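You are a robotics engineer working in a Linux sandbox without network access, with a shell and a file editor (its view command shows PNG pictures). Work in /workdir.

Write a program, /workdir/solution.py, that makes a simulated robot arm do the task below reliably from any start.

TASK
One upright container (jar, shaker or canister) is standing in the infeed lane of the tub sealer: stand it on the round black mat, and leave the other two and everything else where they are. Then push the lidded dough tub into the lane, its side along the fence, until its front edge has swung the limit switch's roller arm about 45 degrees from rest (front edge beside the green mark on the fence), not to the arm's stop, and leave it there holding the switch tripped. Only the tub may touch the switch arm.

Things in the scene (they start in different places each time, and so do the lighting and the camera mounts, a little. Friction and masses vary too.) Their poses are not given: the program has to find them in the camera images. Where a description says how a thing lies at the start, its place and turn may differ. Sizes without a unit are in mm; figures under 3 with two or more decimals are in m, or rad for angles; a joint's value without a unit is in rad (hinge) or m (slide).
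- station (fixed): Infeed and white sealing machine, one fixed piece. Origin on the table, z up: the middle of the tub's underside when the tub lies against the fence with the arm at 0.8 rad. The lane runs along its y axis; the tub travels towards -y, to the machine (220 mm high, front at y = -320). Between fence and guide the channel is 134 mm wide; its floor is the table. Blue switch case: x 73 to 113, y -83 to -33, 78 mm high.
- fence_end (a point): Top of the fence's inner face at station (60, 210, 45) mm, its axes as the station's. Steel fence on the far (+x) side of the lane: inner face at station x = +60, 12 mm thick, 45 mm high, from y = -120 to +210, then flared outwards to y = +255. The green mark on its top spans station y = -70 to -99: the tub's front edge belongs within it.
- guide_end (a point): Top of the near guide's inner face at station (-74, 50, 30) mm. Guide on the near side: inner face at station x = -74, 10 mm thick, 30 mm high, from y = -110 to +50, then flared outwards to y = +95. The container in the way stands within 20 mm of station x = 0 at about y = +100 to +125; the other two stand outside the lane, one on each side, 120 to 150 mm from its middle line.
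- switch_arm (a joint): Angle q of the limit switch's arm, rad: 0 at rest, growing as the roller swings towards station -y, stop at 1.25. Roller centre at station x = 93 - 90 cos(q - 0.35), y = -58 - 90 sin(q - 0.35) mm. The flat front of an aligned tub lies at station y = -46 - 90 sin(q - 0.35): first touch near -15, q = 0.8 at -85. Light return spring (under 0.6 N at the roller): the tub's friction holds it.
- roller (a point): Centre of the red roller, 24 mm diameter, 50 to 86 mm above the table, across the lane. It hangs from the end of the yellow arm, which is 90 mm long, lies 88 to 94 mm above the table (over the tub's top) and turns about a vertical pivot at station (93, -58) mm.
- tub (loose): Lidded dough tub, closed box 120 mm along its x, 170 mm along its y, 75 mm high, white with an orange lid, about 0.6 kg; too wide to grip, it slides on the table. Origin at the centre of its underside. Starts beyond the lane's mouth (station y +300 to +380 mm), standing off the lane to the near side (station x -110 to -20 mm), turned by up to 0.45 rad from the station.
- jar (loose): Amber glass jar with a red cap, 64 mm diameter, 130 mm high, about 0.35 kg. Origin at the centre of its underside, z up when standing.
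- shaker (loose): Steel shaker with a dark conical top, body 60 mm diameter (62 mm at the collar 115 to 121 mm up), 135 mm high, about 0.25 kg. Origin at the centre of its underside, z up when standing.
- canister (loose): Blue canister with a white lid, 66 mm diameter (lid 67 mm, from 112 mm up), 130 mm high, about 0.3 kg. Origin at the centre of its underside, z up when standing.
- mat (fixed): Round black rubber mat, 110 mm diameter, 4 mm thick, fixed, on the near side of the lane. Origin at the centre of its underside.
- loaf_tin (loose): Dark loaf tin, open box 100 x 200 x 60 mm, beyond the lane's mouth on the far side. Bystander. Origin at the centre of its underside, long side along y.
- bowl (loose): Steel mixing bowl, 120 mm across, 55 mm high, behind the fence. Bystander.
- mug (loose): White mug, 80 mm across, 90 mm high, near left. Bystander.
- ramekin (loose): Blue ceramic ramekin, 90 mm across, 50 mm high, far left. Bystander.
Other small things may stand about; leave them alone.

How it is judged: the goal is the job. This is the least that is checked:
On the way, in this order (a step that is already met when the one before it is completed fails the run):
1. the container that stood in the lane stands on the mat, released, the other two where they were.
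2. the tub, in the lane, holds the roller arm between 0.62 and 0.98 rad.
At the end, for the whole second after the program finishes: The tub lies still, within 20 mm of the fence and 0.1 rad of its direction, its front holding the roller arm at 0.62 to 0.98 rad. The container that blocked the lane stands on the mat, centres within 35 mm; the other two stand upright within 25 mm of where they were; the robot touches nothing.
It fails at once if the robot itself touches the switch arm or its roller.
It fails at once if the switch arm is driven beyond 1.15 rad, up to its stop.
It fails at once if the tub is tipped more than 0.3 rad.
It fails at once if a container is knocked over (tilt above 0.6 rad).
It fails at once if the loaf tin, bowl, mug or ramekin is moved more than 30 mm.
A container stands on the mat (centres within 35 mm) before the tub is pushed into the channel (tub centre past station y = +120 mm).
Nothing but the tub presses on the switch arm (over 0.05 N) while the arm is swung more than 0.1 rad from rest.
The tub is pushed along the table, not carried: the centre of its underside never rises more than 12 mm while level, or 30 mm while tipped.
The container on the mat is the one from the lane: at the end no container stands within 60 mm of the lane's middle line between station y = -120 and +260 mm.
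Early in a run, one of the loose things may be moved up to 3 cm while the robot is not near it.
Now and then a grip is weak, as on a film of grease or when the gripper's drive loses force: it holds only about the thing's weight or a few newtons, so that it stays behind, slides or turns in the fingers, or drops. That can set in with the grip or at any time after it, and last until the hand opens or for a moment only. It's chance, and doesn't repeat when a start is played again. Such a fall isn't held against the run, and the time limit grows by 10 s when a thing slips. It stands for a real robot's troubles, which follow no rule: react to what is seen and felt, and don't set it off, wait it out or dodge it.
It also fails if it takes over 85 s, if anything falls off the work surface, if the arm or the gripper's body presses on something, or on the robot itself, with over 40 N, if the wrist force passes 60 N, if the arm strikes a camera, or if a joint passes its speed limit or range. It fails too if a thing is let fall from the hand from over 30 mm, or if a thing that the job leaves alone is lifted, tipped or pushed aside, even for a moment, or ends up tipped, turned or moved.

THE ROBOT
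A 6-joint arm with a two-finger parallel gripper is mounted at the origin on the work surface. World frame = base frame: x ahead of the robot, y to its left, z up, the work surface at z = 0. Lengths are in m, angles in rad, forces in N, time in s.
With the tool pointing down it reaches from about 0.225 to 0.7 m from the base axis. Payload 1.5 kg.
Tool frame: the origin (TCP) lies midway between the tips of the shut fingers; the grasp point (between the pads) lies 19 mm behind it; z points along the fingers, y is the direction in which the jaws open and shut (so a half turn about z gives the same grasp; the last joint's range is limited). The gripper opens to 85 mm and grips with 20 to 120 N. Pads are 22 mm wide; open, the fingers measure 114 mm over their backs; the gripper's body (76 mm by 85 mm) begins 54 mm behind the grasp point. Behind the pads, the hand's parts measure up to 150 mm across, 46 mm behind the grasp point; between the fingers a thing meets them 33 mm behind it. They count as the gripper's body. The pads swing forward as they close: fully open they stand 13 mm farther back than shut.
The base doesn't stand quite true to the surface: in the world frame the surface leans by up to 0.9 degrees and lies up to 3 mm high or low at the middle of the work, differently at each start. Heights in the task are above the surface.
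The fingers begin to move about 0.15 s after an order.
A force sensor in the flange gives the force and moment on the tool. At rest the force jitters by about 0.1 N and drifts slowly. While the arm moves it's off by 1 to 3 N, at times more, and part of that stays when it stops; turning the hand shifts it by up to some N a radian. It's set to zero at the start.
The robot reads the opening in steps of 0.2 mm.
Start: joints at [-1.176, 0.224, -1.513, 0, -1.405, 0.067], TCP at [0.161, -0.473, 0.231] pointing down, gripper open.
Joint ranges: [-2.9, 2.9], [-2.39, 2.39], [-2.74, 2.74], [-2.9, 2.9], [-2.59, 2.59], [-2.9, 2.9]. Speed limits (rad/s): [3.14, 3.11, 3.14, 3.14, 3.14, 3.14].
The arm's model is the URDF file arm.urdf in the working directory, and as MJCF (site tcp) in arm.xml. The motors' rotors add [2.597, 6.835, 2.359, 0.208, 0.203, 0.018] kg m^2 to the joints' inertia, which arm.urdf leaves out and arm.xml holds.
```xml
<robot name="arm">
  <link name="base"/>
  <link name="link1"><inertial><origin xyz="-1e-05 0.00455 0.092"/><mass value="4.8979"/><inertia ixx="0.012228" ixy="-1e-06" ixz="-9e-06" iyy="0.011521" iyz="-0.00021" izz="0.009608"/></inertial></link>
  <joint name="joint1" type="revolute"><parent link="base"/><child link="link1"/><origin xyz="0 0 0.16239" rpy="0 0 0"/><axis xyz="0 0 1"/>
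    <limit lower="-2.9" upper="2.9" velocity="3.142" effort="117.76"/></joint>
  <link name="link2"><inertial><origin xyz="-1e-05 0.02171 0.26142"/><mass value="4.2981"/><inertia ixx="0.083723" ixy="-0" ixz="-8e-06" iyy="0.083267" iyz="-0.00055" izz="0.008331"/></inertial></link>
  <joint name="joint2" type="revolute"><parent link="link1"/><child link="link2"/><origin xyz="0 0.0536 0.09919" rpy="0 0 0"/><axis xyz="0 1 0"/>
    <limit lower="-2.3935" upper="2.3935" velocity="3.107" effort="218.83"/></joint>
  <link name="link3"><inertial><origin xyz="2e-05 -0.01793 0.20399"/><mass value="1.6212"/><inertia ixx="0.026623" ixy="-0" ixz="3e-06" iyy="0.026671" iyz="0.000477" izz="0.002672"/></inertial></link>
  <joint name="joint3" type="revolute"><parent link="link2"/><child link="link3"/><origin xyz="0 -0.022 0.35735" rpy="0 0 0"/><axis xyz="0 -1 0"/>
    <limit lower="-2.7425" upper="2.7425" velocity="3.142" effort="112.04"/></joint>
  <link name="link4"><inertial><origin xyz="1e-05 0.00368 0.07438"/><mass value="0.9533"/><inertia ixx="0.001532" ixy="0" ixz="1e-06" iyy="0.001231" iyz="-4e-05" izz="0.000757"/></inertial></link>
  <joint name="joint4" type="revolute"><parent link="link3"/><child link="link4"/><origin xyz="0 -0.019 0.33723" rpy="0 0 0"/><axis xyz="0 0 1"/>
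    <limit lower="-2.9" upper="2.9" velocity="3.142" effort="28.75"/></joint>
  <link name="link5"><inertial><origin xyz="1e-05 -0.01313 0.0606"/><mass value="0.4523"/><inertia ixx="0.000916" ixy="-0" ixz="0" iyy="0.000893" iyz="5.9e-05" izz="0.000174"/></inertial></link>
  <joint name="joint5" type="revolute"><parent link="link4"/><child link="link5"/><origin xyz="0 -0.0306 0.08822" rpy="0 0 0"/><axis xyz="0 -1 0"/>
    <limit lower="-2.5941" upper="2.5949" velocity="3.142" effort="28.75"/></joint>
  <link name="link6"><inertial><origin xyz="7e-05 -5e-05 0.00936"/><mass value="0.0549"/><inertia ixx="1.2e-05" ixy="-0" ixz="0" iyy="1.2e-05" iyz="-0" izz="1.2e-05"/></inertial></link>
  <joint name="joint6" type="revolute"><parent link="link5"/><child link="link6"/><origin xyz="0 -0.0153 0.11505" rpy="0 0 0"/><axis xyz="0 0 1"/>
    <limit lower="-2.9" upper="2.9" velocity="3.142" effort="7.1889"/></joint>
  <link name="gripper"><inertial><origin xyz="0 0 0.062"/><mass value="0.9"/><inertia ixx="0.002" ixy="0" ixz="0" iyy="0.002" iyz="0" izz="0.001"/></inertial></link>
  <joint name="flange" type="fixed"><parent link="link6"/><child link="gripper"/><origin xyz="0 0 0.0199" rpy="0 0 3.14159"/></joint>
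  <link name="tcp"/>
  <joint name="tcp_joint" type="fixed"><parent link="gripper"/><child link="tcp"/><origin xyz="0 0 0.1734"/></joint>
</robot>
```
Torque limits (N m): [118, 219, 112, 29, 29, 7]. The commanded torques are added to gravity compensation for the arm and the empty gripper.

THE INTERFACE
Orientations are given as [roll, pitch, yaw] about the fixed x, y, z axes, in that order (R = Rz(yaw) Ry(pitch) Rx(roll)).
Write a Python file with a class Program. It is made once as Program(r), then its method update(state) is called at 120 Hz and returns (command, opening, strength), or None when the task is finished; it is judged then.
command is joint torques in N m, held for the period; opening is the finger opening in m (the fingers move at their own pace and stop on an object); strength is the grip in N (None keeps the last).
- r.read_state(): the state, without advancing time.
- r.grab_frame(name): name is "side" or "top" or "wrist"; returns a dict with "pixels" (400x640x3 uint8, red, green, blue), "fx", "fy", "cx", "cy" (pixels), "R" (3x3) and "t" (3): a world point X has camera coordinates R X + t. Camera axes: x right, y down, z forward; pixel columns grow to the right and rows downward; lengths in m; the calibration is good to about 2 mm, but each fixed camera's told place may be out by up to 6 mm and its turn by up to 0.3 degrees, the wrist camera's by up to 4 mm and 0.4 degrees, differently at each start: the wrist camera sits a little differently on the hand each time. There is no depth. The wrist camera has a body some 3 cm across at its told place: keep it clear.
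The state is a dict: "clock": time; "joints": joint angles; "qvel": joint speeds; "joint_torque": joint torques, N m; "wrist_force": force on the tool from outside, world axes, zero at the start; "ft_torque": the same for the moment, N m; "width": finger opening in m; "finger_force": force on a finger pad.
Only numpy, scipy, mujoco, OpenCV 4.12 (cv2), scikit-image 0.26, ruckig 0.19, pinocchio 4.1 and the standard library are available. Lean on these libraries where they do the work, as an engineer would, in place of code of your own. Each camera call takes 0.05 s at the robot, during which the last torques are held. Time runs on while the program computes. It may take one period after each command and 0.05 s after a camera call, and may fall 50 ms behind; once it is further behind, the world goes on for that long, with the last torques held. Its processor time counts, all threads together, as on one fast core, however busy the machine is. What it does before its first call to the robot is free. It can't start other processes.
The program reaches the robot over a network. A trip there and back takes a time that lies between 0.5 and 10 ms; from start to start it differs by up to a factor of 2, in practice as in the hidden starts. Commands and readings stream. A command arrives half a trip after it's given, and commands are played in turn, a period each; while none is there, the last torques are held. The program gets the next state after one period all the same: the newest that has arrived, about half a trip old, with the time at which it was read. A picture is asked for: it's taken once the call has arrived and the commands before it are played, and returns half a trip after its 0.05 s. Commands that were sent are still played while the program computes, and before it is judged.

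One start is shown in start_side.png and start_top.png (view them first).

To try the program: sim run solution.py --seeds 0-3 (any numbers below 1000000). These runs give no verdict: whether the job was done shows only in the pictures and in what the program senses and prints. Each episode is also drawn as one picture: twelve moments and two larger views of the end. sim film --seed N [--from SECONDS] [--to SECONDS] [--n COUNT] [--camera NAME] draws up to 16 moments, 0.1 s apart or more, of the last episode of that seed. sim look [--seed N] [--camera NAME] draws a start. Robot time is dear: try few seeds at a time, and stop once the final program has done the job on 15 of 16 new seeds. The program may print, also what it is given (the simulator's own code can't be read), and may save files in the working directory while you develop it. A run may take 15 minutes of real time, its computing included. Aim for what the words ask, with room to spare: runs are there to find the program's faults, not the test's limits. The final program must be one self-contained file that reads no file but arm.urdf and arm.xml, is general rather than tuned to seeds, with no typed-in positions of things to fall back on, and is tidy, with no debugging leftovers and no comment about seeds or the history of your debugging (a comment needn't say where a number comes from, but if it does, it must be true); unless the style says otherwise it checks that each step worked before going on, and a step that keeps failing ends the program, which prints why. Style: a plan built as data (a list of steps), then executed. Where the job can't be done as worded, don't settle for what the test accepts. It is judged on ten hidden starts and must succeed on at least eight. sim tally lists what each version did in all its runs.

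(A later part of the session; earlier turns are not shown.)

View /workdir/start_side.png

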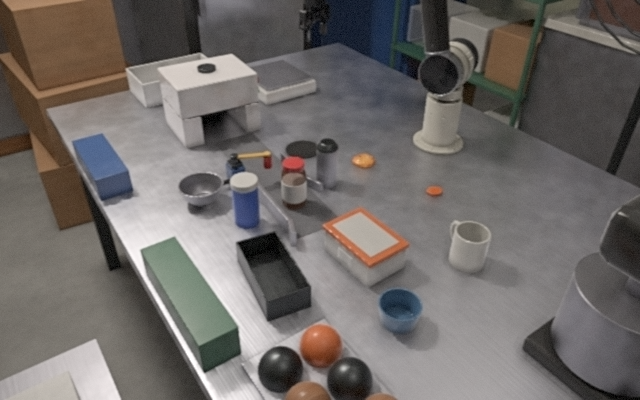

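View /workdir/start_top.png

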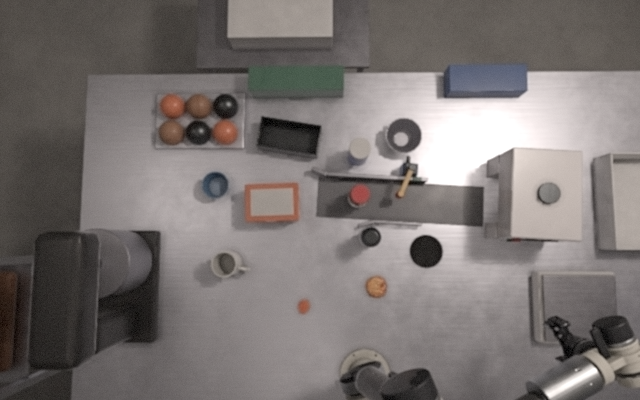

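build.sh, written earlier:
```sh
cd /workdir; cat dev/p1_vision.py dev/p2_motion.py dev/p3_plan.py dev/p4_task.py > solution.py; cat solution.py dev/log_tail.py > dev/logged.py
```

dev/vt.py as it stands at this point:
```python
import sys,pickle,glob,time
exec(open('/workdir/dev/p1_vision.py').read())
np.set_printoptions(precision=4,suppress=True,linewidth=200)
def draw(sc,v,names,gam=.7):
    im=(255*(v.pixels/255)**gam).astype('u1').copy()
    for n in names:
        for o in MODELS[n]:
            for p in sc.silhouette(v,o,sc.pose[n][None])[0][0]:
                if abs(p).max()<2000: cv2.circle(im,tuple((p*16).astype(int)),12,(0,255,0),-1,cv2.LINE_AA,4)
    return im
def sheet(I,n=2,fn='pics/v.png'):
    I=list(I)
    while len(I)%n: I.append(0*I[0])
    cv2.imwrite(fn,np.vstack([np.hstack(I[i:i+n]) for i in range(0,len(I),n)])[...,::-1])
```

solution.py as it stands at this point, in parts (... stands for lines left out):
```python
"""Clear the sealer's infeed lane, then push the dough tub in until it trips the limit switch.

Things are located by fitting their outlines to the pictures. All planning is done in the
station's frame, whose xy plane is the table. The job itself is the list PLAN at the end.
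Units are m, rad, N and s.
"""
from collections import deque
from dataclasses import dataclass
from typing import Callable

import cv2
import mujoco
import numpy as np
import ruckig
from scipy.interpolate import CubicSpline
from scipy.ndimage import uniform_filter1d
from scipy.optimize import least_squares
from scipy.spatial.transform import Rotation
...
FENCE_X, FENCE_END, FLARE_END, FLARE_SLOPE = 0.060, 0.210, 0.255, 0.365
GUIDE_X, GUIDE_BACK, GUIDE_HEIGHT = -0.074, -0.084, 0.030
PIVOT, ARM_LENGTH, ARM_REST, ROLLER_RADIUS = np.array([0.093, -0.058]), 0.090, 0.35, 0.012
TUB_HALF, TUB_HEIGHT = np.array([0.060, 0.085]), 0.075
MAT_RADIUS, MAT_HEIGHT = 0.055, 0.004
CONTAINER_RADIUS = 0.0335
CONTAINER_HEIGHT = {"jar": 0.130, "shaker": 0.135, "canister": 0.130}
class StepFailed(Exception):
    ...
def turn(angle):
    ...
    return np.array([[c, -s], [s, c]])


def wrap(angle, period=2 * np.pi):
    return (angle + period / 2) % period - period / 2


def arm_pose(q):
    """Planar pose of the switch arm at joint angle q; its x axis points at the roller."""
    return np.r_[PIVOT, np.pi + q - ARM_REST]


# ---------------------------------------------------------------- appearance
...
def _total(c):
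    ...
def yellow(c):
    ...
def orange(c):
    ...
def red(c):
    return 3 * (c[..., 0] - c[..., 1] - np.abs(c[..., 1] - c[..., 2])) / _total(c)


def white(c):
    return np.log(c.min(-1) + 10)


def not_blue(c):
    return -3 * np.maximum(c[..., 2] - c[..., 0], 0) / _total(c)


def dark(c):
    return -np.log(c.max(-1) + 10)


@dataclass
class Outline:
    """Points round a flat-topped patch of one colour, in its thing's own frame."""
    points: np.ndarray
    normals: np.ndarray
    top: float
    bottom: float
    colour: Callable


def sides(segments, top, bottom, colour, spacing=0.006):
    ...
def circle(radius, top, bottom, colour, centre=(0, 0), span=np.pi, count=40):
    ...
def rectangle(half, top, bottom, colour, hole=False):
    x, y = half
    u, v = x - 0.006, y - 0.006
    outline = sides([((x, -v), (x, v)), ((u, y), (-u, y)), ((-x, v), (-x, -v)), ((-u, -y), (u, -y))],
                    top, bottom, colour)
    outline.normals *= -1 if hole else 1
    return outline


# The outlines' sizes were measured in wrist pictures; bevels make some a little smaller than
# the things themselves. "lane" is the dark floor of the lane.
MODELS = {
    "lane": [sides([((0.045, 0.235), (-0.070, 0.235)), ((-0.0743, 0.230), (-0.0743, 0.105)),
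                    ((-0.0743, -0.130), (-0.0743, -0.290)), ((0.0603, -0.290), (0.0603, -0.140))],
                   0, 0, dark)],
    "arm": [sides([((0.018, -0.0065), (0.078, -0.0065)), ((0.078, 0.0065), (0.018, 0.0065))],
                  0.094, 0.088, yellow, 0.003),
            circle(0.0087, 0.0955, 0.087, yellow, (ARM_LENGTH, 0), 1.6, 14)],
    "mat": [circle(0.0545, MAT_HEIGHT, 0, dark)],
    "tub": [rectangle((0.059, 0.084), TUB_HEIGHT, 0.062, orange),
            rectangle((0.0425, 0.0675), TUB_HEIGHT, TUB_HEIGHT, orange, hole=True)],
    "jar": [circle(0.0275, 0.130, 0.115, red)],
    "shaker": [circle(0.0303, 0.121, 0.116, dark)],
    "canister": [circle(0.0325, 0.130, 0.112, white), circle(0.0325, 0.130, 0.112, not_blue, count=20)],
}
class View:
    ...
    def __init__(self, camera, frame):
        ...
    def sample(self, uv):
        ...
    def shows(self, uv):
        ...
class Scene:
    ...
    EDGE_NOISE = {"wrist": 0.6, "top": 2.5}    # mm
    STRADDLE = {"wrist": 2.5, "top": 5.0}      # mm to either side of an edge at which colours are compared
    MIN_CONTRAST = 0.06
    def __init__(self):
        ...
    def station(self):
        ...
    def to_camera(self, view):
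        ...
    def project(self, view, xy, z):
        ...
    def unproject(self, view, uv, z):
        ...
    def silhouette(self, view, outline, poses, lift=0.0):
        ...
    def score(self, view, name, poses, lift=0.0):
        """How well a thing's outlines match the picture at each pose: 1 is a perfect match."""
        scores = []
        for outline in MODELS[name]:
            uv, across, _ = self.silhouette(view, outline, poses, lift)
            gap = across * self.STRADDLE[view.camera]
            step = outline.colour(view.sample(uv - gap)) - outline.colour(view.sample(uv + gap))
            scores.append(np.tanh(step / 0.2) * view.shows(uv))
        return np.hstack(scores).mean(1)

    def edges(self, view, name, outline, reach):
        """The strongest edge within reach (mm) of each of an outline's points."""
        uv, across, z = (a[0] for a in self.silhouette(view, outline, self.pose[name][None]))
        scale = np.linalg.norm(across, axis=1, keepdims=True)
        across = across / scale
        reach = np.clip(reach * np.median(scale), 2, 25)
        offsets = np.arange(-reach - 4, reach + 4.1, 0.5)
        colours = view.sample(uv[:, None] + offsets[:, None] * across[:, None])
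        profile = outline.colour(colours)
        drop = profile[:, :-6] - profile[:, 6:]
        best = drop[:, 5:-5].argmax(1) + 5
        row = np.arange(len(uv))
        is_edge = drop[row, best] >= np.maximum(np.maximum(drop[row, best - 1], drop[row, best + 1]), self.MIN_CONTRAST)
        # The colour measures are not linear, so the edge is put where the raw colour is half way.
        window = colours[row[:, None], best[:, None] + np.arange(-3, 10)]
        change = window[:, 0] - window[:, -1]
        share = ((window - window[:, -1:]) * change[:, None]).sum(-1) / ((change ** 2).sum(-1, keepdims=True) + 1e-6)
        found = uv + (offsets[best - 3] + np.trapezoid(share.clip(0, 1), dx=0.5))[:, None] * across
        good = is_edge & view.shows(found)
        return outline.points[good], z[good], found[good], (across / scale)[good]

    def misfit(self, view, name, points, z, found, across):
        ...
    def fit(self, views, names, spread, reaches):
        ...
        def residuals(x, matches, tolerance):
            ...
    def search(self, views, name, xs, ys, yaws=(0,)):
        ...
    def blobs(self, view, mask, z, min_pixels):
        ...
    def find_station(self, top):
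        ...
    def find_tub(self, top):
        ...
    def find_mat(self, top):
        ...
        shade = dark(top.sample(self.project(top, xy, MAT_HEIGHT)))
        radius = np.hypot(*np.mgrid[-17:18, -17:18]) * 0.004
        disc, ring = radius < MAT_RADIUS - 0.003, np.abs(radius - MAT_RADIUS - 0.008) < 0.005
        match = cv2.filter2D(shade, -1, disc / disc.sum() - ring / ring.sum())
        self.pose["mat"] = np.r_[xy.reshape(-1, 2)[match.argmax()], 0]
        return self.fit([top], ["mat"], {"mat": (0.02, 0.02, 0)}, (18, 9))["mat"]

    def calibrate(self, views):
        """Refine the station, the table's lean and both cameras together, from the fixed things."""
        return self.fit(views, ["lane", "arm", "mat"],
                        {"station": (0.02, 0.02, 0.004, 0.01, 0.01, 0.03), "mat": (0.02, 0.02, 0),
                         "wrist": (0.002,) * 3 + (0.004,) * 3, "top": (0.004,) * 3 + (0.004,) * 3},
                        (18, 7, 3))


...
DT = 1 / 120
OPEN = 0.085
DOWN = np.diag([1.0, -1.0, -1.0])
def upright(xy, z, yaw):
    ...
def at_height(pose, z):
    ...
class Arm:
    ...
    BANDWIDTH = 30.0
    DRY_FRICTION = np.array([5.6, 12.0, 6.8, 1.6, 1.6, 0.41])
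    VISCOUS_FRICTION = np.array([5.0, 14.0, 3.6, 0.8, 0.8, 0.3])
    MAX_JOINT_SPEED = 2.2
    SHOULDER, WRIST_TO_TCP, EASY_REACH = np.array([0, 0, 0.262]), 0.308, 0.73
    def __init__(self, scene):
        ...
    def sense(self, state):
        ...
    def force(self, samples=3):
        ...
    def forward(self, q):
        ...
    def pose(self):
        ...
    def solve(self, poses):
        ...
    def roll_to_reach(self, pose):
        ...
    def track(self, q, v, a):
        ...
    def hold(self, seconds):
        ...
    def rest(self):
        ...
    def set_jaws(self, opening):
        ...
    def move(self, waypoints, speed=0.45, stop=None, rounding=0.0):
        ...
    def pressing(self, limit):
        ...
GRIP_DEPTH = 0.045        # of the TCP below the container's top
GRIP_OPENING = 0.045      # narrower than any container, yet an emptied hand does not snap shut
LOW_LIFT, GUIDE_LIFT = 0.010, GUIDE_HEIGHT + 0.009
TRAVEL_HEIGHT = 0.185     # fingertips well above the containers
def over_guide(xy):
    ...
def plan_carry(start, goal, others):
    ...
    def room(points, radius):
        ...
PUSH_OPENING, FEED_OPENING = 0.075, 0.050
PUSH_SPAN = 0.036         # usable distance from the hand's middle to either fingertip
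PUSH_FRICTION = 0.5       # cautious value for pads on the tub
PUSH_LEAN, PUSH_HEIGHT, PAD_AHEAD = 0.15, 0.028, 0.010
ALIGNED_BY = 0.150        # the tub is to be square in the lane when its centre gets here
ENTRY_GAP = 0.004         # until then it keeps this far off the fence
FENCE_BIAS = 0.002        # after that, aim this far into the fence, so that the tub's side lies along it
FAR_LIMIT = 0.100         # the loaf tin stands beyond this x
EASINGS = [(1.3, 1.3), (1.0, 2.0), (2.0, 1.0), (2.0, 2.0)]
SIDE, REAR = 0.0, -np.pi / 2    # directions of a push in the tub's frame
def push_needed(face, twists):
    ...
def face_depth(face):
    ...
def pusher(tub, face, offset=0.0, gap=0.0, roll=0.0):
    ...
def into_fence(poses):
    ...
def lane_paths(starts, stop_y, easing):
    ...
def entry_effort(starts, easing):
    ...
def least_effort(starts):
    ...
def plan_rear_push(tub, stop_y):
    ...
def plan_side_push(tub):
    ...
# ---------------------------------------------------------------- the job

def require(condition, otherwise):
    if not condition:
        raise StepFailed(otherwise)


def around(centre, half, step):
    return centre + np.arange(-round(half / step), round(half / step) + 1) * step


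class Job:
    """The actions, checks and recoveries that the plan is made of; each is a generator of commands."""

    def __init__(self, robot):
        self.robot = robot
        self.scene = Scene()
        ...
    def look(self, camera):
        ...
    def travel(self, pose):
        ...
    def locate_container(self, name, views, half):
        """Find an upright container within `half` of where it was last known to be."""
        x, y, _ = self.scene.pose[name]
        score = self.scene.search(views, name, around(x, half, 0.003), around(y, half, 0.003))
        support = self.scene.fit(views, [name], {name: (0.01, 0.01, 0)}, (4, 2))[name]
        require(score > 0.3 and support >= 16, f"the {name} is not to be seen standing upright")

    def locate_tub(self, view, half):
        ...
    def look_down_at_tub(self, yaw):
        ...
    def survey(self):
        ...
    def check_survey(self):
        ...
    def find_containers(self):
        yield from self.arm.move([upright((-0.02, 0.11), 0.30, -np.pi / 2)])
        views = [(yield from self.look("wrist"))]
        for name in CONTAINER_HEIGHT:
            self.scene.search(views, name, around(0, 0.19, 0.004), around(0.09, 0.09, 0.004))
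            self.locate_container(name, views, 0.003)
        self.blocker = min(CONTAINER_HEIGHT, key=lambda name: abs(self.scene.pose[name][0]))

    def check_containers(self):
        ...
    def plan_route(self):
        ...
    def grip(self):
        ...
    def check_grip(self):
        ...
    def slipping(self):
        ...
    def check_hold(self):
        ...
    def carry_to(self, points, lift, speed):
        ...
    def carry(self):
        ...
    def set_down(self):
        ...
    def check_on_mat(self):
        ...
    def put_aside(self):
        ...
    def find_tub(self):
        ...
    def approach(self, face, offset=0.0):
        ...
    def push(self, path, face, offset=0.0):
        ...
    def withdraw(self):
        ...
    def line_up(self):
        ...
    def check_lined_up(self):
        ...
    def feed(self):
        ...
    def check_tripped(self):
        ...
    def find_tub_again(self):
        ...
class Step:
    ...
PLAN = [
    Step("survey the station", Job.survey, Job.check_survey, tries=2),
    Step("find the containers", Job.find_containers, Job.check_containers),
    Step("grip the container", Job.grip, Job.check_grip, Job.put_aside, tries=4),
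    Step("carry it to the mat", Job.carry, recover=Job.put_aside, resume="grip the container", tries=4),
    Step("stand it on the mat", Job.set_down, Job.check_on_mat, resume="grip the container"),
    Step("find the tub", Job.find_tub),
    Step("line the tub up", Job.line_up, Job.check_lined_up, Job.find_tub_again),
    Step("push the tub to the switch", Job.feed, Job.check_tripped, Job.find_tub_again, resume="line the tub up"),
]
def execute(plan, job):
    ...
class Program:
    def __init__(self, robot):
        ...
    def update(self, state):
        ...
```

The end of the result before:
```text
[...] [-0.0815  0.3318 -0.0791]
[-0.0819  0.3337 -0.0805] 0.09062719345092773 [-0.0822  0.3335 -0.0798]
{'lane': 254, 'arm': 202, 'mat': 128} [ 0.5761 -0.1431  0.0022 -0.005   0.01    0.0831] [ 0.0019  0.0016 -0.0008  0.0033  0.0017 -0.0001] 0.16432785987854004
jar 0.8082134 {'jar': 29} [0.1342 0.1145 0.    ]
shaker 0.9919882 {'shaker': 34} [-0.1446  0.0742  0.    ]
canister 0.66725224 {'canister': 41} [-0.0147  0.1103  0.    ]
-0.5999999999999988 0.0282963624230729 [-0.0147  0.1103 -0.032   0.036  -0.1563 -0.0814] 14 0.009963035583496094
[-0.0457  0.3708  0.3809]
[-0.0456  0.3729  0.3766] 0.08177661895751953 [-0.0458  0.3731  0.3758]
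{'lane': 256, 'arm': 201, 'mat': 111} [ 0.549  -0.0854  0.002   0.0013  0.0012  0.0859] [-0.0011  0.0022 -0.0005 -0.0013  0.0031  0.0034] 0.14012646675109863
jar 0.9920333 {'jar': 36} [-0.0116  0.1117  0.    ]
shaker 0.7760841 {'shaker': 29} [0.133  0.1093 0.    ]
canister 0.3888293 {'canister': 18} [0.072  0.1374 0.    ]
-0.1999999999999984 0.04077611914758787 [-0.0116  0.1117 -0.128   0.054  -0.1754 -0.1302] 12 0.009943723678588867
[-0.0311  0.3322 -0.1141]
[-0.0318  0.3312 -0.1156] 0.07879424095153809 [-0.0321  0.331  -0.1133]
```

```bash
cd /workdir; cat > dev/t7.py <<'E'
exec(open('dev/vt.py').read())
I=[]
for fn in sorted(glob.glob('data/sw*'))[1::2]:
  F,L=pickle.load(open(fn,'rb'));I+=[F[i]['pixels'] for i in (2,3,4)]
sheet(I,3)
E
python dev/t7.py
```

View /workdir/pics/v.png

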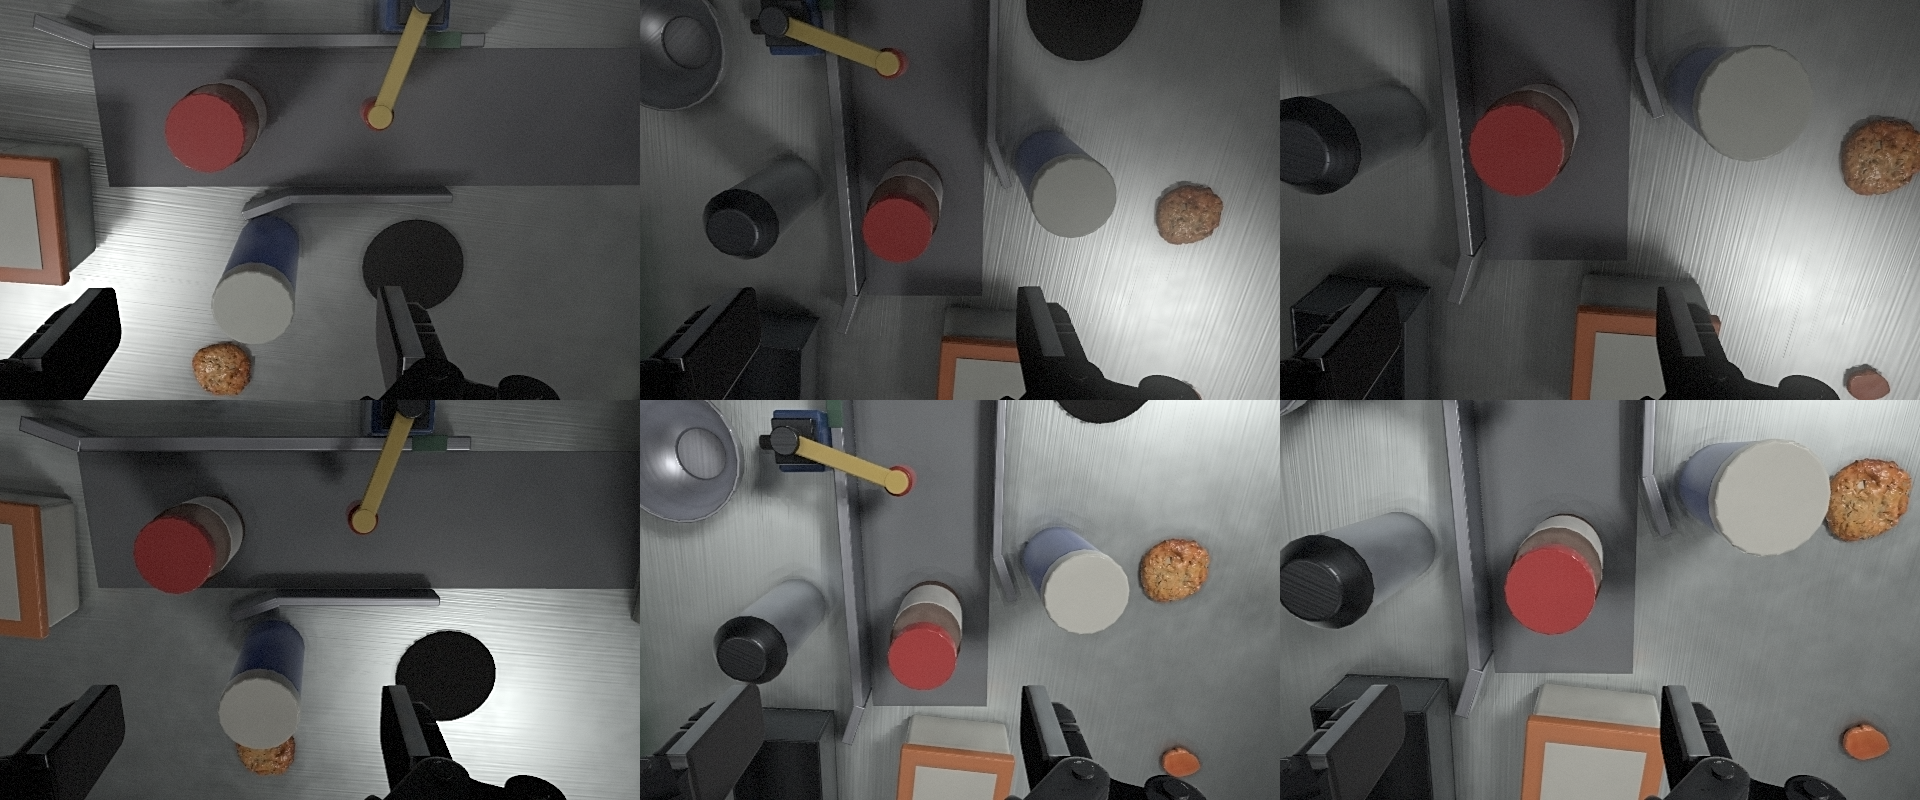

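```bash
cd /workdir; cat > dev/ed.py <<'E'
def sub(fn,*pairs):
    s=open(fn).read()
    for a,b in pairs:
        assert a in s,a
        s=s.replace(a,b)
    open(fn,'w').write(s)
E
python - <<'E'
exec(open('dev/ed.py').read())
sub('dev/p1_vision.py',
('''def not_blue(c):
    return -3 * np.maximum(c[..., 2] - c[..., 0], 0) / _total(c)
''','''def blue(c):
    return 4 * np.maximum(c[..., 2] - c[..., 0], 0) / _total(c)


def not_blue(c):
    return -blue(c)
'''),
("    colour: Callable\n","    colour: Callable\n    either_way: bool = False    # the surroundings may outdo the patch, as glare on steel does a white lid\n"),
('''    "canister": [circle(0.0325, 0.130, 0.112, white), circle(0.0325, 0.130, 0.112, not_blue, count=20)],''',
'''    "canister": [replace(circle(0.0325, 0.130, 0.112, white), either_way=True),
                 circle(0.0325, 0.130, 0.112, not_blue), circle(0.0325, 0.112, 0.002, blue, count=24)],'''),
("import dataclass","import dataclass, replace\nfrom itertools import permutations"),
("np.tanh(step / 0.2)","np.tanh((np.abs(step) if outline.either_way else step) / 0.2)"),
("        best = drop[:, 5:-5]","        if outline.either_way:\n            drop = np.abs(drop)\n        best = drop[:, 5:-5]"),
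('''    def calibrate(''','''    def find_containers(self, view):
        """Place one container on either side of the lane and one in it; returns that one's name."""
        found = {}
        for name in CONTAINER_HEIGHT:
            for slot, (x, half) in enumerate(((-0.145, 0.044), (0, 0.052), (0.145, 0.044))):
                score = self.search([view], name, around(x, half, 0.004), around(0.09, 0.09, 0.004))
                found[name, slot] = score, self.pose[name]
        order = max(permutations(CONTAINER_HEIGHT), key=lambda names: sum(found[n, k][0] for k, n in enumerate(names)))
        self.pose.update({name: found[name, slot][1] for slot, name in enumerate(order)})
        return order[1]

    def calibrate('''),
('''def arm_pose(q)''','''def around(centre, half, step):
    return centre + np.arange(-round(half / step), round(half / step) + 1) * step


def arm_pose(q)'''),
)
sub('dev/p4_task.py',
('''def around(centre, half, step):
    return centre + np.arange(-round(half / step), round(half / step) + 1) * step


''',''),
('''(-0.02, 0.11), 0.30''','''(-0.01, 0.07), 0.31'''),
('''        for name in CONTAINER_HEIGHT:
            self.scene.search(views, name, around(0, 0.19, 0.004), around(0.09, 0.09, 0.004))
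            self.locate_container(name, views, 0.003)
        self.blocker = min(CONTAINER_HEIGHT, key=lambda name: abs(self.scene.pose[name][0]))
''','''        self.blocker = self.scene.find_containers(views[0])
        for name in CONTAINER_HEIGHT:
            self.locate_container(name, views, 0.003)
'''),
("        require(score > 0.3 and","        print('LOC', name, score, support, self.scene.pose[name])\n        require(score > 0.25 and"),
)
E
sh dev/build.sh
cat > dev/t6.py <<'E'
exec(open('dev/vt.py').read());exec(open('solution.py').read())
for fn in sorted(glob.glob('data/sw*')):
  F,L=pickle.load(open(fn,'rb'))
  V=[View(f['name'],f) for f in F];top=V[0];W=V[1:]
  j=Job(None);sc=j.scene;sc.find_station(top);sc.find_mat(top);t=time.time()
  c=sc.calibrate([top]+W[:3]);print(fn)
  for w in W[2:4]:
    j.blocker=sc.find_containers(w)
    for n in CONTAINER_HEIGHT: j.locate_container(n,[w],.003)
  j.locate_container(j.blocker,[W[4]],.045)
  print(j.plan_route(),j.room,j.route[[0,19,-1]].ravel(),over_guide(j.route).sum())
E
python dev/t6.py
```

```text
data/sw_1799217728.246.pkl
LOC jar 0.9603753 23 [-0.136   0.0735  0.    ]
LOC shaker 0.83924663 29 [0.0112 0.1131 0.    ]
LOC canister 0.43509954 46 [0.1442 0.1264 0.    ]
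LOC jar 0.9829777 27 [-0.1362  0.0737  0.    ]
LOC shaker 0.8642958 33 [0.0109 0.1132 0.    ]
LOC canister 0.4146781 45 [0.1443 0.1261 0.    ]
LOC shaker 0.8811022 34 [0.0116 0.1134 0.    ]
-0.5999999999999988 0.025070854786887378 [ 0.0116  0.1134 -0.152  -0.096  -0.1596 -0.1492] 10
data/sw_1799217742.686.pkl
LOC jar 0.98570365 31 [0.0017 0.1002 0.    ]
LOC shaker 0.9946448 39 [0.1314 0.0993 0.    ]
LOC canister 0.4637294 60 [-0.1383  0.0729  0.    ]
LOC jar 0.9913193 38 [0.0019 0.1004 0.    ]
LOC shaker 0.65468764 27 [0.1312 0.0995 0.    ]
LOC canister 0.33540976 44 [-0.1376  0.0735  0.    ]
LOC jar 0.99483263 33 [0.0016 0.1004 0.    ]
-0.6999999999999988 0.026150737649910688 [ 0.0016  0.1004 -0.014   0.048  -0.1653 -0.0818] 11
data/sw_1799217743.018.pkl
LOC jar 0.74035424 28 [0.1342 0.1143 0.    ]
LOC shaker 0.99326074 38 [-0.1446  0.0741  0.    ]
LOC canister 0.50458264 60 [-0.0145  0.1103  0.    ]
LOC jar 0.8123706 28 [0.1341 0.1146 0.    ]
LOC shaker 0.98598593 34 [-0.1446  0.0742  0.    ]
LOC canister 0.4929109 53 [-0.0147  0.1103  0.    ]
LOC canister 0.45635432 55 [-0.014   0.1105  0.    ]
-0.5999999999999988 0.0282963624230729 [-0.014   0.1105 -0.032   0.036  -0.1563 -0.0814] 14
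data/sw_1799217743.023.pkl
LOC jar 0.9935318 37 [-0.0116  0.1115  0.    ]
LOC shaker 0.9082754 30 [0.1331 0.1091 0.    ]
LOC canister 0.49029386 57 [-0.1412  0.0553  0.    ]
LOC jar 0.9960272 36 [-0.0116  0.1117  0.    ]
LOC shaker 0.77064776 29 [0.133  0.1093 0.    ]
LOC canister 0.39446253 51 [-0.141   0.0552  0.    ]
LOC jar 0.9958231 38 [-0.0109  0.1118  0.    ]
-0.5999999999999988 0.026395707090506232 [-0.0109  0.1118 -0.032   0.036  -0.1754 -0.1302] 12
```

```bash
cd /workdir; sim run dev/logged.py --seeds 0
```

```text
seed 0: ran (25.52 s, 0.26 s of it while the program computed)
  peaks (forces smoothed over 0.04 s; joint_speed as a share of its limit): {'wrist_N': 20.24, 'joint_speed': 0.68}
  printed:
    4.8 s: done: survey the station
    LOC jar 0.97491133 35 [0.1426 0.1065 0.    ]
    LOC shaker 0.9997265 40 [-0.1278  0.0504  0.    ]
    LOC canister 0.6048474 60 [0.001  0.1229 0.    ]
    5.6 s: done: find the containers
    LOC canister 0.5575354 57 [0.0014 0.1228 0.    ]
    9.3 s: failed: grip the container: the canister has slipped or met something
    DOWN -0.0002996902318005007 [-1.1339  1.0218  2.4509]
    LOC canister 0.5555237 58 [0.0012 0.1226 0.    ]
    13.7 s: failed: grip the container: the canister has slipped or met something
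    DOWN 0.0003847731942870497 [ 1.5263  0.1354 16.2412]
    LOC canister 0.5531148 58 [0.0009 0.1226 0.    ]
    18.1 s: failed: grip the container: the canister has slipped or met something
    DOWN 0.00038477410187960637 [ 1.6052  1.8816 14.8267]
    LOC canister 0.55571765 58 [0.0006 0.1224 0.    ]
    22.5 s: failed: grip the container: the canister has slipped or met something
    DOWN 0.000284598812889697 [ 1.2108  1.6682 12.2683]
    giving up at 'grip the container': it has failed 4 times
    /workdir/data/run_1833528.pkl
seed 0 drawn, picture: /workdir/pics/film_15_0.png
1 run
```

```bash
cd /workdir; cat > dev/lg.py <<'E'
import pickle,sys,numpy as np,mujoco
np.set_printoptions(precision=1,suppress=True,linewidth=200)
F,L,P=pickle.load(open(sys.argv[1],'rb'));a,b,n=map(float,sys.argv[2:5])
m=mujoco.MjModel.from_xml_path('arm.xml');d=mujoco.MjData(m)
def fk(q): d.qpos[:]=q;mujoco.mj_kinematics(m,d);return d.site_xpos[0]*1e3
for r in L[(L[:,0]>a)&(L[:,0]<b)][::int(n)]: print('%.2f'%r[0],fk(r[1:7]),fk(r[7:13])-fk(r[1:7]),'F',r[13:16],'w %.1f ff %.1f'%(r[16]*1e3,r[17]))
E
python dev/lg.py data/run_1833528.pkl 8.4 10.2 3;python dev/lg.py data/run_1833528.pkl 12.9 14.4 4
```

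```text
8.41 [580.6 -30.7 102.8] [0.  0.2 0.8] F [-2.8 -0.   0.4] w 85.0 ff 0.0
8.43 [580.6 -30.7 101.3] [-0.   0.3  0.7] F [-3.2 -0.4  0.3] w 85.0 ff 0.0
8.46 [580.6 -30.7  99.8] [-0.   0.3  0.7] F [-2.9  0.3  0.4] w 85.0 ff 0.0
8.48 [580.6 -30.7  98.3] [0.  0.3 0.8] F [-2.7 -0.1  0.7] w 85.0 ff 0.0
8.51 [580.6 -30.7  96.8] [-0.   0.3  0.7] F [-2.8  1.   0. ] w 85.0 ff 0.0
8.53 [580.6 -30.6  95.3] [-0.   0.3  0.7] F [-2.6  0.7 -0.1] w 85.0 ff 0.0
8.56 [580.6 -30.6  93.8] [0.  0.2 0.7] F [-2.7 -0.1  0.3] w 85.0 ff 0.0
8.58 [580.6 -30.6  92.5] [-0.   0.2  0.6] F [-2.7  0.2 -0.5] w 85.0 ff 0.0
8.61 [580.6 -30.6  91.3] [-0.   0.2  0.6] F [-2.8 -0.6 -0.6] w 85.0 ff 0.0
8.63 [580.6 -30.6  90.3] [-0.   0.2  0.4] F [-2.6 -0.6 -0.7] w 85.0 ff 0.0
8.66 [580.6 -30.6  89.4] [-0.   0.2  0.3] F [-2.9 -0.7 -0.6] w 85.0 ff 0.0
8.68 [580.6 -30.6  88.8] [-0.   0.2  0.3] F [-2.8 -0.1 -0.4] w 85.0 ff 0.0
8.71 [580.6 -30.6  88.3] [0.  0.2 0.2] F [-2.6 -0.3  0.3] w 85.0 ff 0.0
8.73 [580.6 -30.6  88. ] [0.  0.2 0.1] F [-2.2  0.1  0.2] w 85.0 ff 0.0
8.76 [580.6 -30.6  87.8] [0.  0.2 0. ] F [-2.3  0.3 -0.1] w 85.0 ff 0.0
8.78 [580.6 -30.6  87.8] [0.1 0.2 0.1] F [-2.5  0.2 -0. ] w 85.0 ff 0.0
8.81 [580.6 -30.6  87.8] [0.1 0.2 0.1] F [-2.5  0.   0.3] w 85.0 ff 0.0
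8.83 [580.6 -30.6  87.8] [0.1 0.2 0.1] F [-2.7  0.1  0. ] w 85.0 ff 0.0
8.86 [580.6 -30.6  87.8] [0.1 0.2 0.1] F [-2.5  0.1  0.1] w 85.0 ff 0.0
8.88 [580.6 -30.6  87.8] [0.  0.2 0.1] F [-2.7  0.1 -0.1] w 85.0 ff 0.0
8.91 [580.6 -30.6  87.8] [0.1 0.2 0.1] F [-2.6  0.   0.3] w 85.0 ff 0.0
8.93 [580.6 -30.6  87.8] [0.1 0.2 0.1] F [-2.9  0.1  0. ] w 85.0 ff 0.0
8.96 [580.6 -30.6  87.8] [0.1 0.2 0.1] F [-2.4  0.1  0.2] w 85.0 ff 0.0
8.98 [580.6 -30.6  87.8] [0.1 0.2 0.1] F [-2.7  0.   0.2] w 83.6 ff 0.0
9.01 [580.6 -30.6  87.8] [0.1 0.2 0.1] F [-2.7  0.2  0.1] w 80.6 ff 0.0
9.03 [580.6 -30.6  87.8] [0.1 0.2 0.1] F [-2.5  0.1  0.4] w 77.2 ff 0.0
9.06 [580.6 -30.6  87.8] [0.1 0.2 0.1] F [-2.7  0.2  0.1] w 73.9 ff 0.0
9.08 [580.6 -30.6  87.8] [0.1 0.2 0.1] F [-2.9  0.1  0.2] w 70.5 ff 0.0
9.11 [580.6 -30.6  87.8] [0.1 0.2 0.1] F [-2.8 -0.   0.2] w 67.1 ff 0.0
9.13 [580.6 -30.6  87.8] [0.4 0.2 0.5] F [ 0.3  3.4 23.3] w 65.4 ff 89.3
9.16 [580.6 -30.6  87.8] [0.5 0.2 0.5] F [ 1.3  2.1 19.7] w 65.4 ff 86.9
9.18 [580.6 -30.6  87.8] [0.4 0.2 0.5] F [ 1.   1.8 20.1] w 65.4 ff 87.0
9.21 [580.6 -30.6  87.8] [0.5 0.2 0.5] F [ 1.   1.9 20. ] w 65.4 ff 87.0
9.23 [580.6 -30.6  87.8] [0.5 0.2 0.6] F [ 1.1  1.9 20.1] w 65.4 ff 87.0
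9.26 [580.6 -30.6  87.8] [0.4 0.2 0.5] F [ 1.   1.9 20.2] w 65.4 ff 87.0
9.28 [580.6 -30.6  87.8] [0.4 0.2 0.5] F [ 1.2  2.  20.2] w 65.4 ff 87.0
9.31 [580.6 -30.6  87.8] [0.3 0.2 0.3] F [1.  0.7 5.2] w 65.4 ff 89.8
9.33 [580.6 -30.6  87.9] [-0.   0.2 -0.1] F [-2.7  0.  -3. ] w 65.4 ff 90.0
9.36 [580.6 -30.6  87.9] [ 0.   0.2 -0. ] F [-2.   0.7 -2.7] w 65.4 ff 90.0
9.38 [580.6 -30.6  87.9] [ 0.   0.2 -0. ] F [-2.1  0.5 -2.8] w 65.4 ff 90.0
9.41 [580.6 -30.6  87.9] [ 0.   0.2 -0.1] F [-2.8  0.4 -2.6] w 65.9 ff 57.7
9.43 [580.6 -30.6  87.9] [ 0.   0.2 -0. ] F [-2.4  0.2 -2.5] w 66.1 ff 48.6
9.46 [580.6 -30.6  87.9] [ 0.   0.2 -0. ] F [-2.7  0.2 -3. ] w 66.1 ff 45.3
9.48 [580.6 -30.6  87.8] [-0.   0.2 -0.1] F [-1.9  0.3 -1.4] w 66.1 ff 44.0
9.51 [580.6 -30.6  87.6] [-0.3  0.2 -0.3] F [-1.4  1.3  3.7] w 66.1 ff 41.3
9.53 [580.6 -30.6  87.5] [-0.4  0.2 -0.6] F [-0.9  1.   2.5] w 66.1 ff 41.1
9.56 [580.6 -30.6  87.5] [-0.4  0.2 -0.6] F [-2.9  0.2 -1. ] w 66.1 ff 40.6
9.58 [580.6 -30.6  87.5] [-0.4  0.2 -0.6] F [-2.8  0.  -1.3] w 66.1 ff 40.7
9.61 [580.6 -30.6  87.5] [-0.4  0.2 -0.6] F [-2.5 -0.1 -1.2] w 66.1 ff 40.7
9.63 [580.6 -30.6  87.5] [-0.4  0.2 -0.6] F [-2.6  0.2 -1.3] w 66.1 ff 40.7
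9.66 [580.6 -30.6  87.5] [-0.4  0.2 -0.6] F [-2.6 -0.2 -1.3] w 66.1 ff 40.7
9.68 [580.6 -30.6  87.5] [-0.4  0.2 -0.6] F [-2.6 -0.  -1.3] w 66.1 ff 40.7
9.71 [580.6 -30.6  87.5] [-0.4  0.2 -0.6] F [-2.9 -0.  -0.1] w 67.5 ff 0.0
9.73 [580.6 -30.6  87.5] [-0.4  0.2 -0.6] F [-2.5  0.1  0.4] w 70.7 ff 0.0
9.76 [580.6 -30.6  87.5] [-0.4  0.2 -0.6] F [-2.8 -0.1 -0. ] w 74.1 ff 0.0
9.78 [580.6 -30.6  87.5] [-0.4  0.1 -0.6] F [-2.6 -0.1  0.2] w 77.6 ff 0.0
9.81 [580.6 -30.6  87.5] [-0.4  0.2 -0.6] F [-2.8 -0.2  0.1] w 80.8 ff 0.0
9.83 [580.6 -30.6  87.5] [-0.4  0.2 -0.6] F [-2.7 -0.2  0.6] w 83.8 ff 0.0
9.86 [580.6 -30.6  87.5] [-0.4  0.2 -0.6] F [-3.  -0.   0.1] w 84.8 ff 0.0
9.88 [580.6 -30.6  87.5] [-0.4  0.2 -0.6] F [-2.6 -0.2 -0. ] w 85.0 ff 0.0
9.91 [580.6 -30.6  87.5] [-0.4  0.2 -0.6] F [-2.7 -0.2  0.2] w 85.0 ff 0.0
9.93 [580.6 -30.6  87.5] [-0.4  0.2 -0.6] F [-2.9 -0.   0.1] w 85.0 ff 0.0
9.96 [580.6 -30.6  87.5] [-0.4  0.2 -0.6] F [-2.5 -0.2  0.4] w 85.0 ff 0.0
9.98 [580.6 -30.6  87.5] [-0.4  0.2 -0.6] F [-2.6 -0.   0.2] w 85.0 ff 0.0
10.01 [580.6 -30.6  87.5] [-0.4  0.2 -0.6] F [-2.6 -0.1  0.4] w 85.0 ff 0.0
10.03 [580.6 -30.6  87.6] [-0.3  0.2 -0.6] F [-3.1  0.5 -1.4] w 85.0 ff 0.0
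10.06 [580.6 -30.6  87.8] [ 0.2  0.2 -0. ] F [-2.4  0.8  0. ] w 85.0 ff 0.0
10.08 [580.6 -30.6  88.3] [0.8 0.2 0.4] F [-2.1  0.6 -0.1] w 85.0 ff 0.0
10.11 [580.6 -30.6  89.1] [0.9 0.2 0.5] F [-2.4  0.1  0.1] w 85.0 ff 0.0
10.13 [580.6 -30.6  90.3] [0.9 0.2 0.4] F [-2.   0.3 -1.1] w 85.0 ff 0.0
10.16 [580.6 -30.6  91.9] [ 0.7  0.2 -0. ] F [-2.8  0.7 -1.1] w 85.0 ff 0.0
10.18 [580.6 -30.6  94. ] [ 0.5  0.2 -0.5] F [-2.8  0.6 -1.1] w 85.0 ff 0.0
12.91 [580.4 -30.8  90.9] [-0.   0.2  0.5] F [-2.8 -0.2 -0.3] w 85.0 ff 0.0
12.94 [580.4 -30.7  89.7] [-0.   0.1  0.4] F [-2.6 -0.2 -0.1] w 85.0 ff 0.0
12.97 [580.4 -30.7  88.8] [-0.   0.1  0.3] F [-2.3 -0.2  0.1] w 85.0 ff 0.0
13.01 [580.4 -30.7  88.2] [-0.   0.1  0.1] F [-2.3 -0.4  0.2] w 85.0 ff 0.0
13.04 [580.4 -30.7  87.9] [0.  0.1 0.1] F [-2.5 -0.   0.3] w 85.0 ff 0.0
13.07 [580.4 -30.7  87.8] [0.1 0.1 0.1] F [-2.5  0.1 -0. ] w 85.0 ff 0.0
13.11 [580.4 -30.7  87.8] [0.1 0.1 0.1] F [-2.5  0.2  0.1] w 85.0 ff 0.0
13.14 [580.4 -30.7  87.8] [0.1 0.1 0.1] F [-2.3  0.   0.5] w 85.0 ff 0.0
13.18 [580.4 -30.7  87.8] [0.1 0.1 0.1] F [-2.6  0.1  0.2] w 85.0 ff 0.0
13.21 [580.4 -30.7  87.8] [0.1 0.1 0.1] F [-2.5  0.   0.4] w 85.0 ff 0.0
13.24 [580.4 -30.7  87.8] [0.1 0.1 0.1] F [-2.5  0.   0.3] w 85.0 ff 0.0
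13.28 [580.4 -30.7  87.8] [0.1 0.1 0.1] F [-2.5 -0.  -0. ] w 83.6 ff 0.0
13.31 [580.4 -30.7  87.8] [0.1 0.1 0.1] F [-2.5  0.1  0.2] w 79.4 ff 0.0
13.34 [580.4 -30.7  87.8] [0.1 0.1 0.1] F [-2.7  0.2  0.4] w 74.9 ff 0.0
13.38 [580.4 -30.7  87.8] [0.1 0.1 0.1] F [-2.4  0.   0.3] w 70.5 ff 0.0
13.41 [580.4 -30.7  87.8] [0.1 0.1 0.3] F [-7.8  2.3 32.4] w 65.9 ff 58.5
13.44 [580.4 -30.7  87.8] [0.4 0.2 0.5] F [ 0.6  1.4 18.7] w 65.4 ff 87.0
13.47 [580.4 -30.7  87.8] [0.5 0.2 0.5] F [ 0.8 -0.1 19.6] w 65.4 ff 87.1
13.51 [580.4 -30.7  87.8] [0.4 0.2 0.5] F [ 1.1  0.1 19.9] w 65.4 ff 87.1
13.54 [580.4 -30.7  87.8] [0.4 0.2 0.5] F [ 0.9  0.  19.9] w 65.4 ff 87.1
13.57 [580.4 -30.7  87.8] [0.5 0.2 0.5] F [ 1.1 -0.  19.7] w 65.4 ff 87.1
13.61 [580.4 -30.7  87.9] [0.5 0.2 0.4] F [ 1.1  0.3 20. ] w 65.4 ff 87.1
13.64 [580.4 -30.7  88.2] [0.5 0.2 0.2] F [-0.8 -0.3 15.1] w 65.4 ff 87.0
13.68 [580.4 -30.7  88.7] [ 0.5  0.2 -0.3] F [-0.8 -0.2  8.7] w 65.4 ff 86.5
13.71 [580.4 -30.7  88.8] [ 0.5  0.2 -0.4] F [-0.8 -0.4  8.4] w 65.4 ff 86.5
13.74 [580.4 -30.7  88.8] [ 0.5  0.2 -0.4] F [-0.7 -0.4  8.3] w 65.4 ff 86.4
13.78 [580.4 -30.7  88.8] [ 0.5  0.2 -0.4] F [-0.9 -0.4  8.3] w 65.4 ff 86.4
13.81 [580.4 -30.7  88.8] [ 0.5  0.2 -0.4] F [-1.  -0.3  8.3] w 65.4 ff 86.4
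13.84 [580.4 -30.7  88.7] [ 0.5  0.2 -0.4] F [-0.7 -0.4  8.2] w 65.4 ff 86.4
13.88 [580.4 -30.7  88.5] [ 0.5  0.2 -0.2] F [-0.2 -0.2 10. ] w 65.4 ff 86.4
13.91 [580.4 -30.7  88.2] [0.4 0.2 0.1] F [ 1.5  0.1 15.7] w 65.4 ff 86.9
13.94 [580.4 -30.7  88.2] [0.4 0.2 0.2] F [ 1.4  0.2 16.1] w 65.4 ff 87.0
13.97 [580.4 -30.7  88.2] [0.4 0.2 0.2] F [ 1.3  0.1 16.2] w 65.4 ff 87.0
14.01 [580.4 -30.7  88.2] [0.4 0.2 0.2] F [ 1.3  0.2 16.1] w 65.4 ff 87.0
14.04 [580.4 -30.7  88.2] [0.4 0.2 0.2] F [ 1.4  0.3 16.1] w 65.4 ff 87.0
14.07 [580.4 -30.7  88.2] [0.4 0.2 0.2] F [ 1.6  0.1 16. ] w 65.4 ff 87.0
14.11 [580.4 -30.7  88.2] [-0.1  0.2 -0.4] F [-3.5  0.9 -2.2] w 67.9 ff 0.0
14.14 [580.4 -30.7  88.2] [-0.   0.2 -0.2] F [-1.8  0.4  1.3] w 72.3 ff 0.0
14.18 [580.4 -30.7  88.2] [-0.1  0.2 -0.4] F [-3.   0.1 -0.4] w 77.0 ff 0.0
14.21 [580.4 -30.7  88.2] [-0.1  0.2 -0.3] F [-2.6  0.2  0.4] w 81.2 ff 0.0
14.24 [580.4 -30.7  88.2] [-0.1  0.2 -0.3] F [-2.6 -0.   0.7] w 84.4 ff 0.0
14.28 [580.4 -30.7  88.2] [-0.1  0.2 -0.3] F [-2.9 -0.1 -0.1] w 85.0 ff 0.0
14.31 [580.4 -30.7  88.2] [-0.1  0.2 -0.3] F [-2.7  0.1  0.4] w 85.0 ff 0.0
14.34 [580.4 -30.7  88.2] [-0.1  0.2 -0.3] F [-3.  -0.1  0.1] w 85.0 ff 0.0
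14.38 [580.4 -30.7  88.2] [-0.1  0.2 -0.3] F [-2.8  0.   0.3] w 85.0 ff 0.0
```

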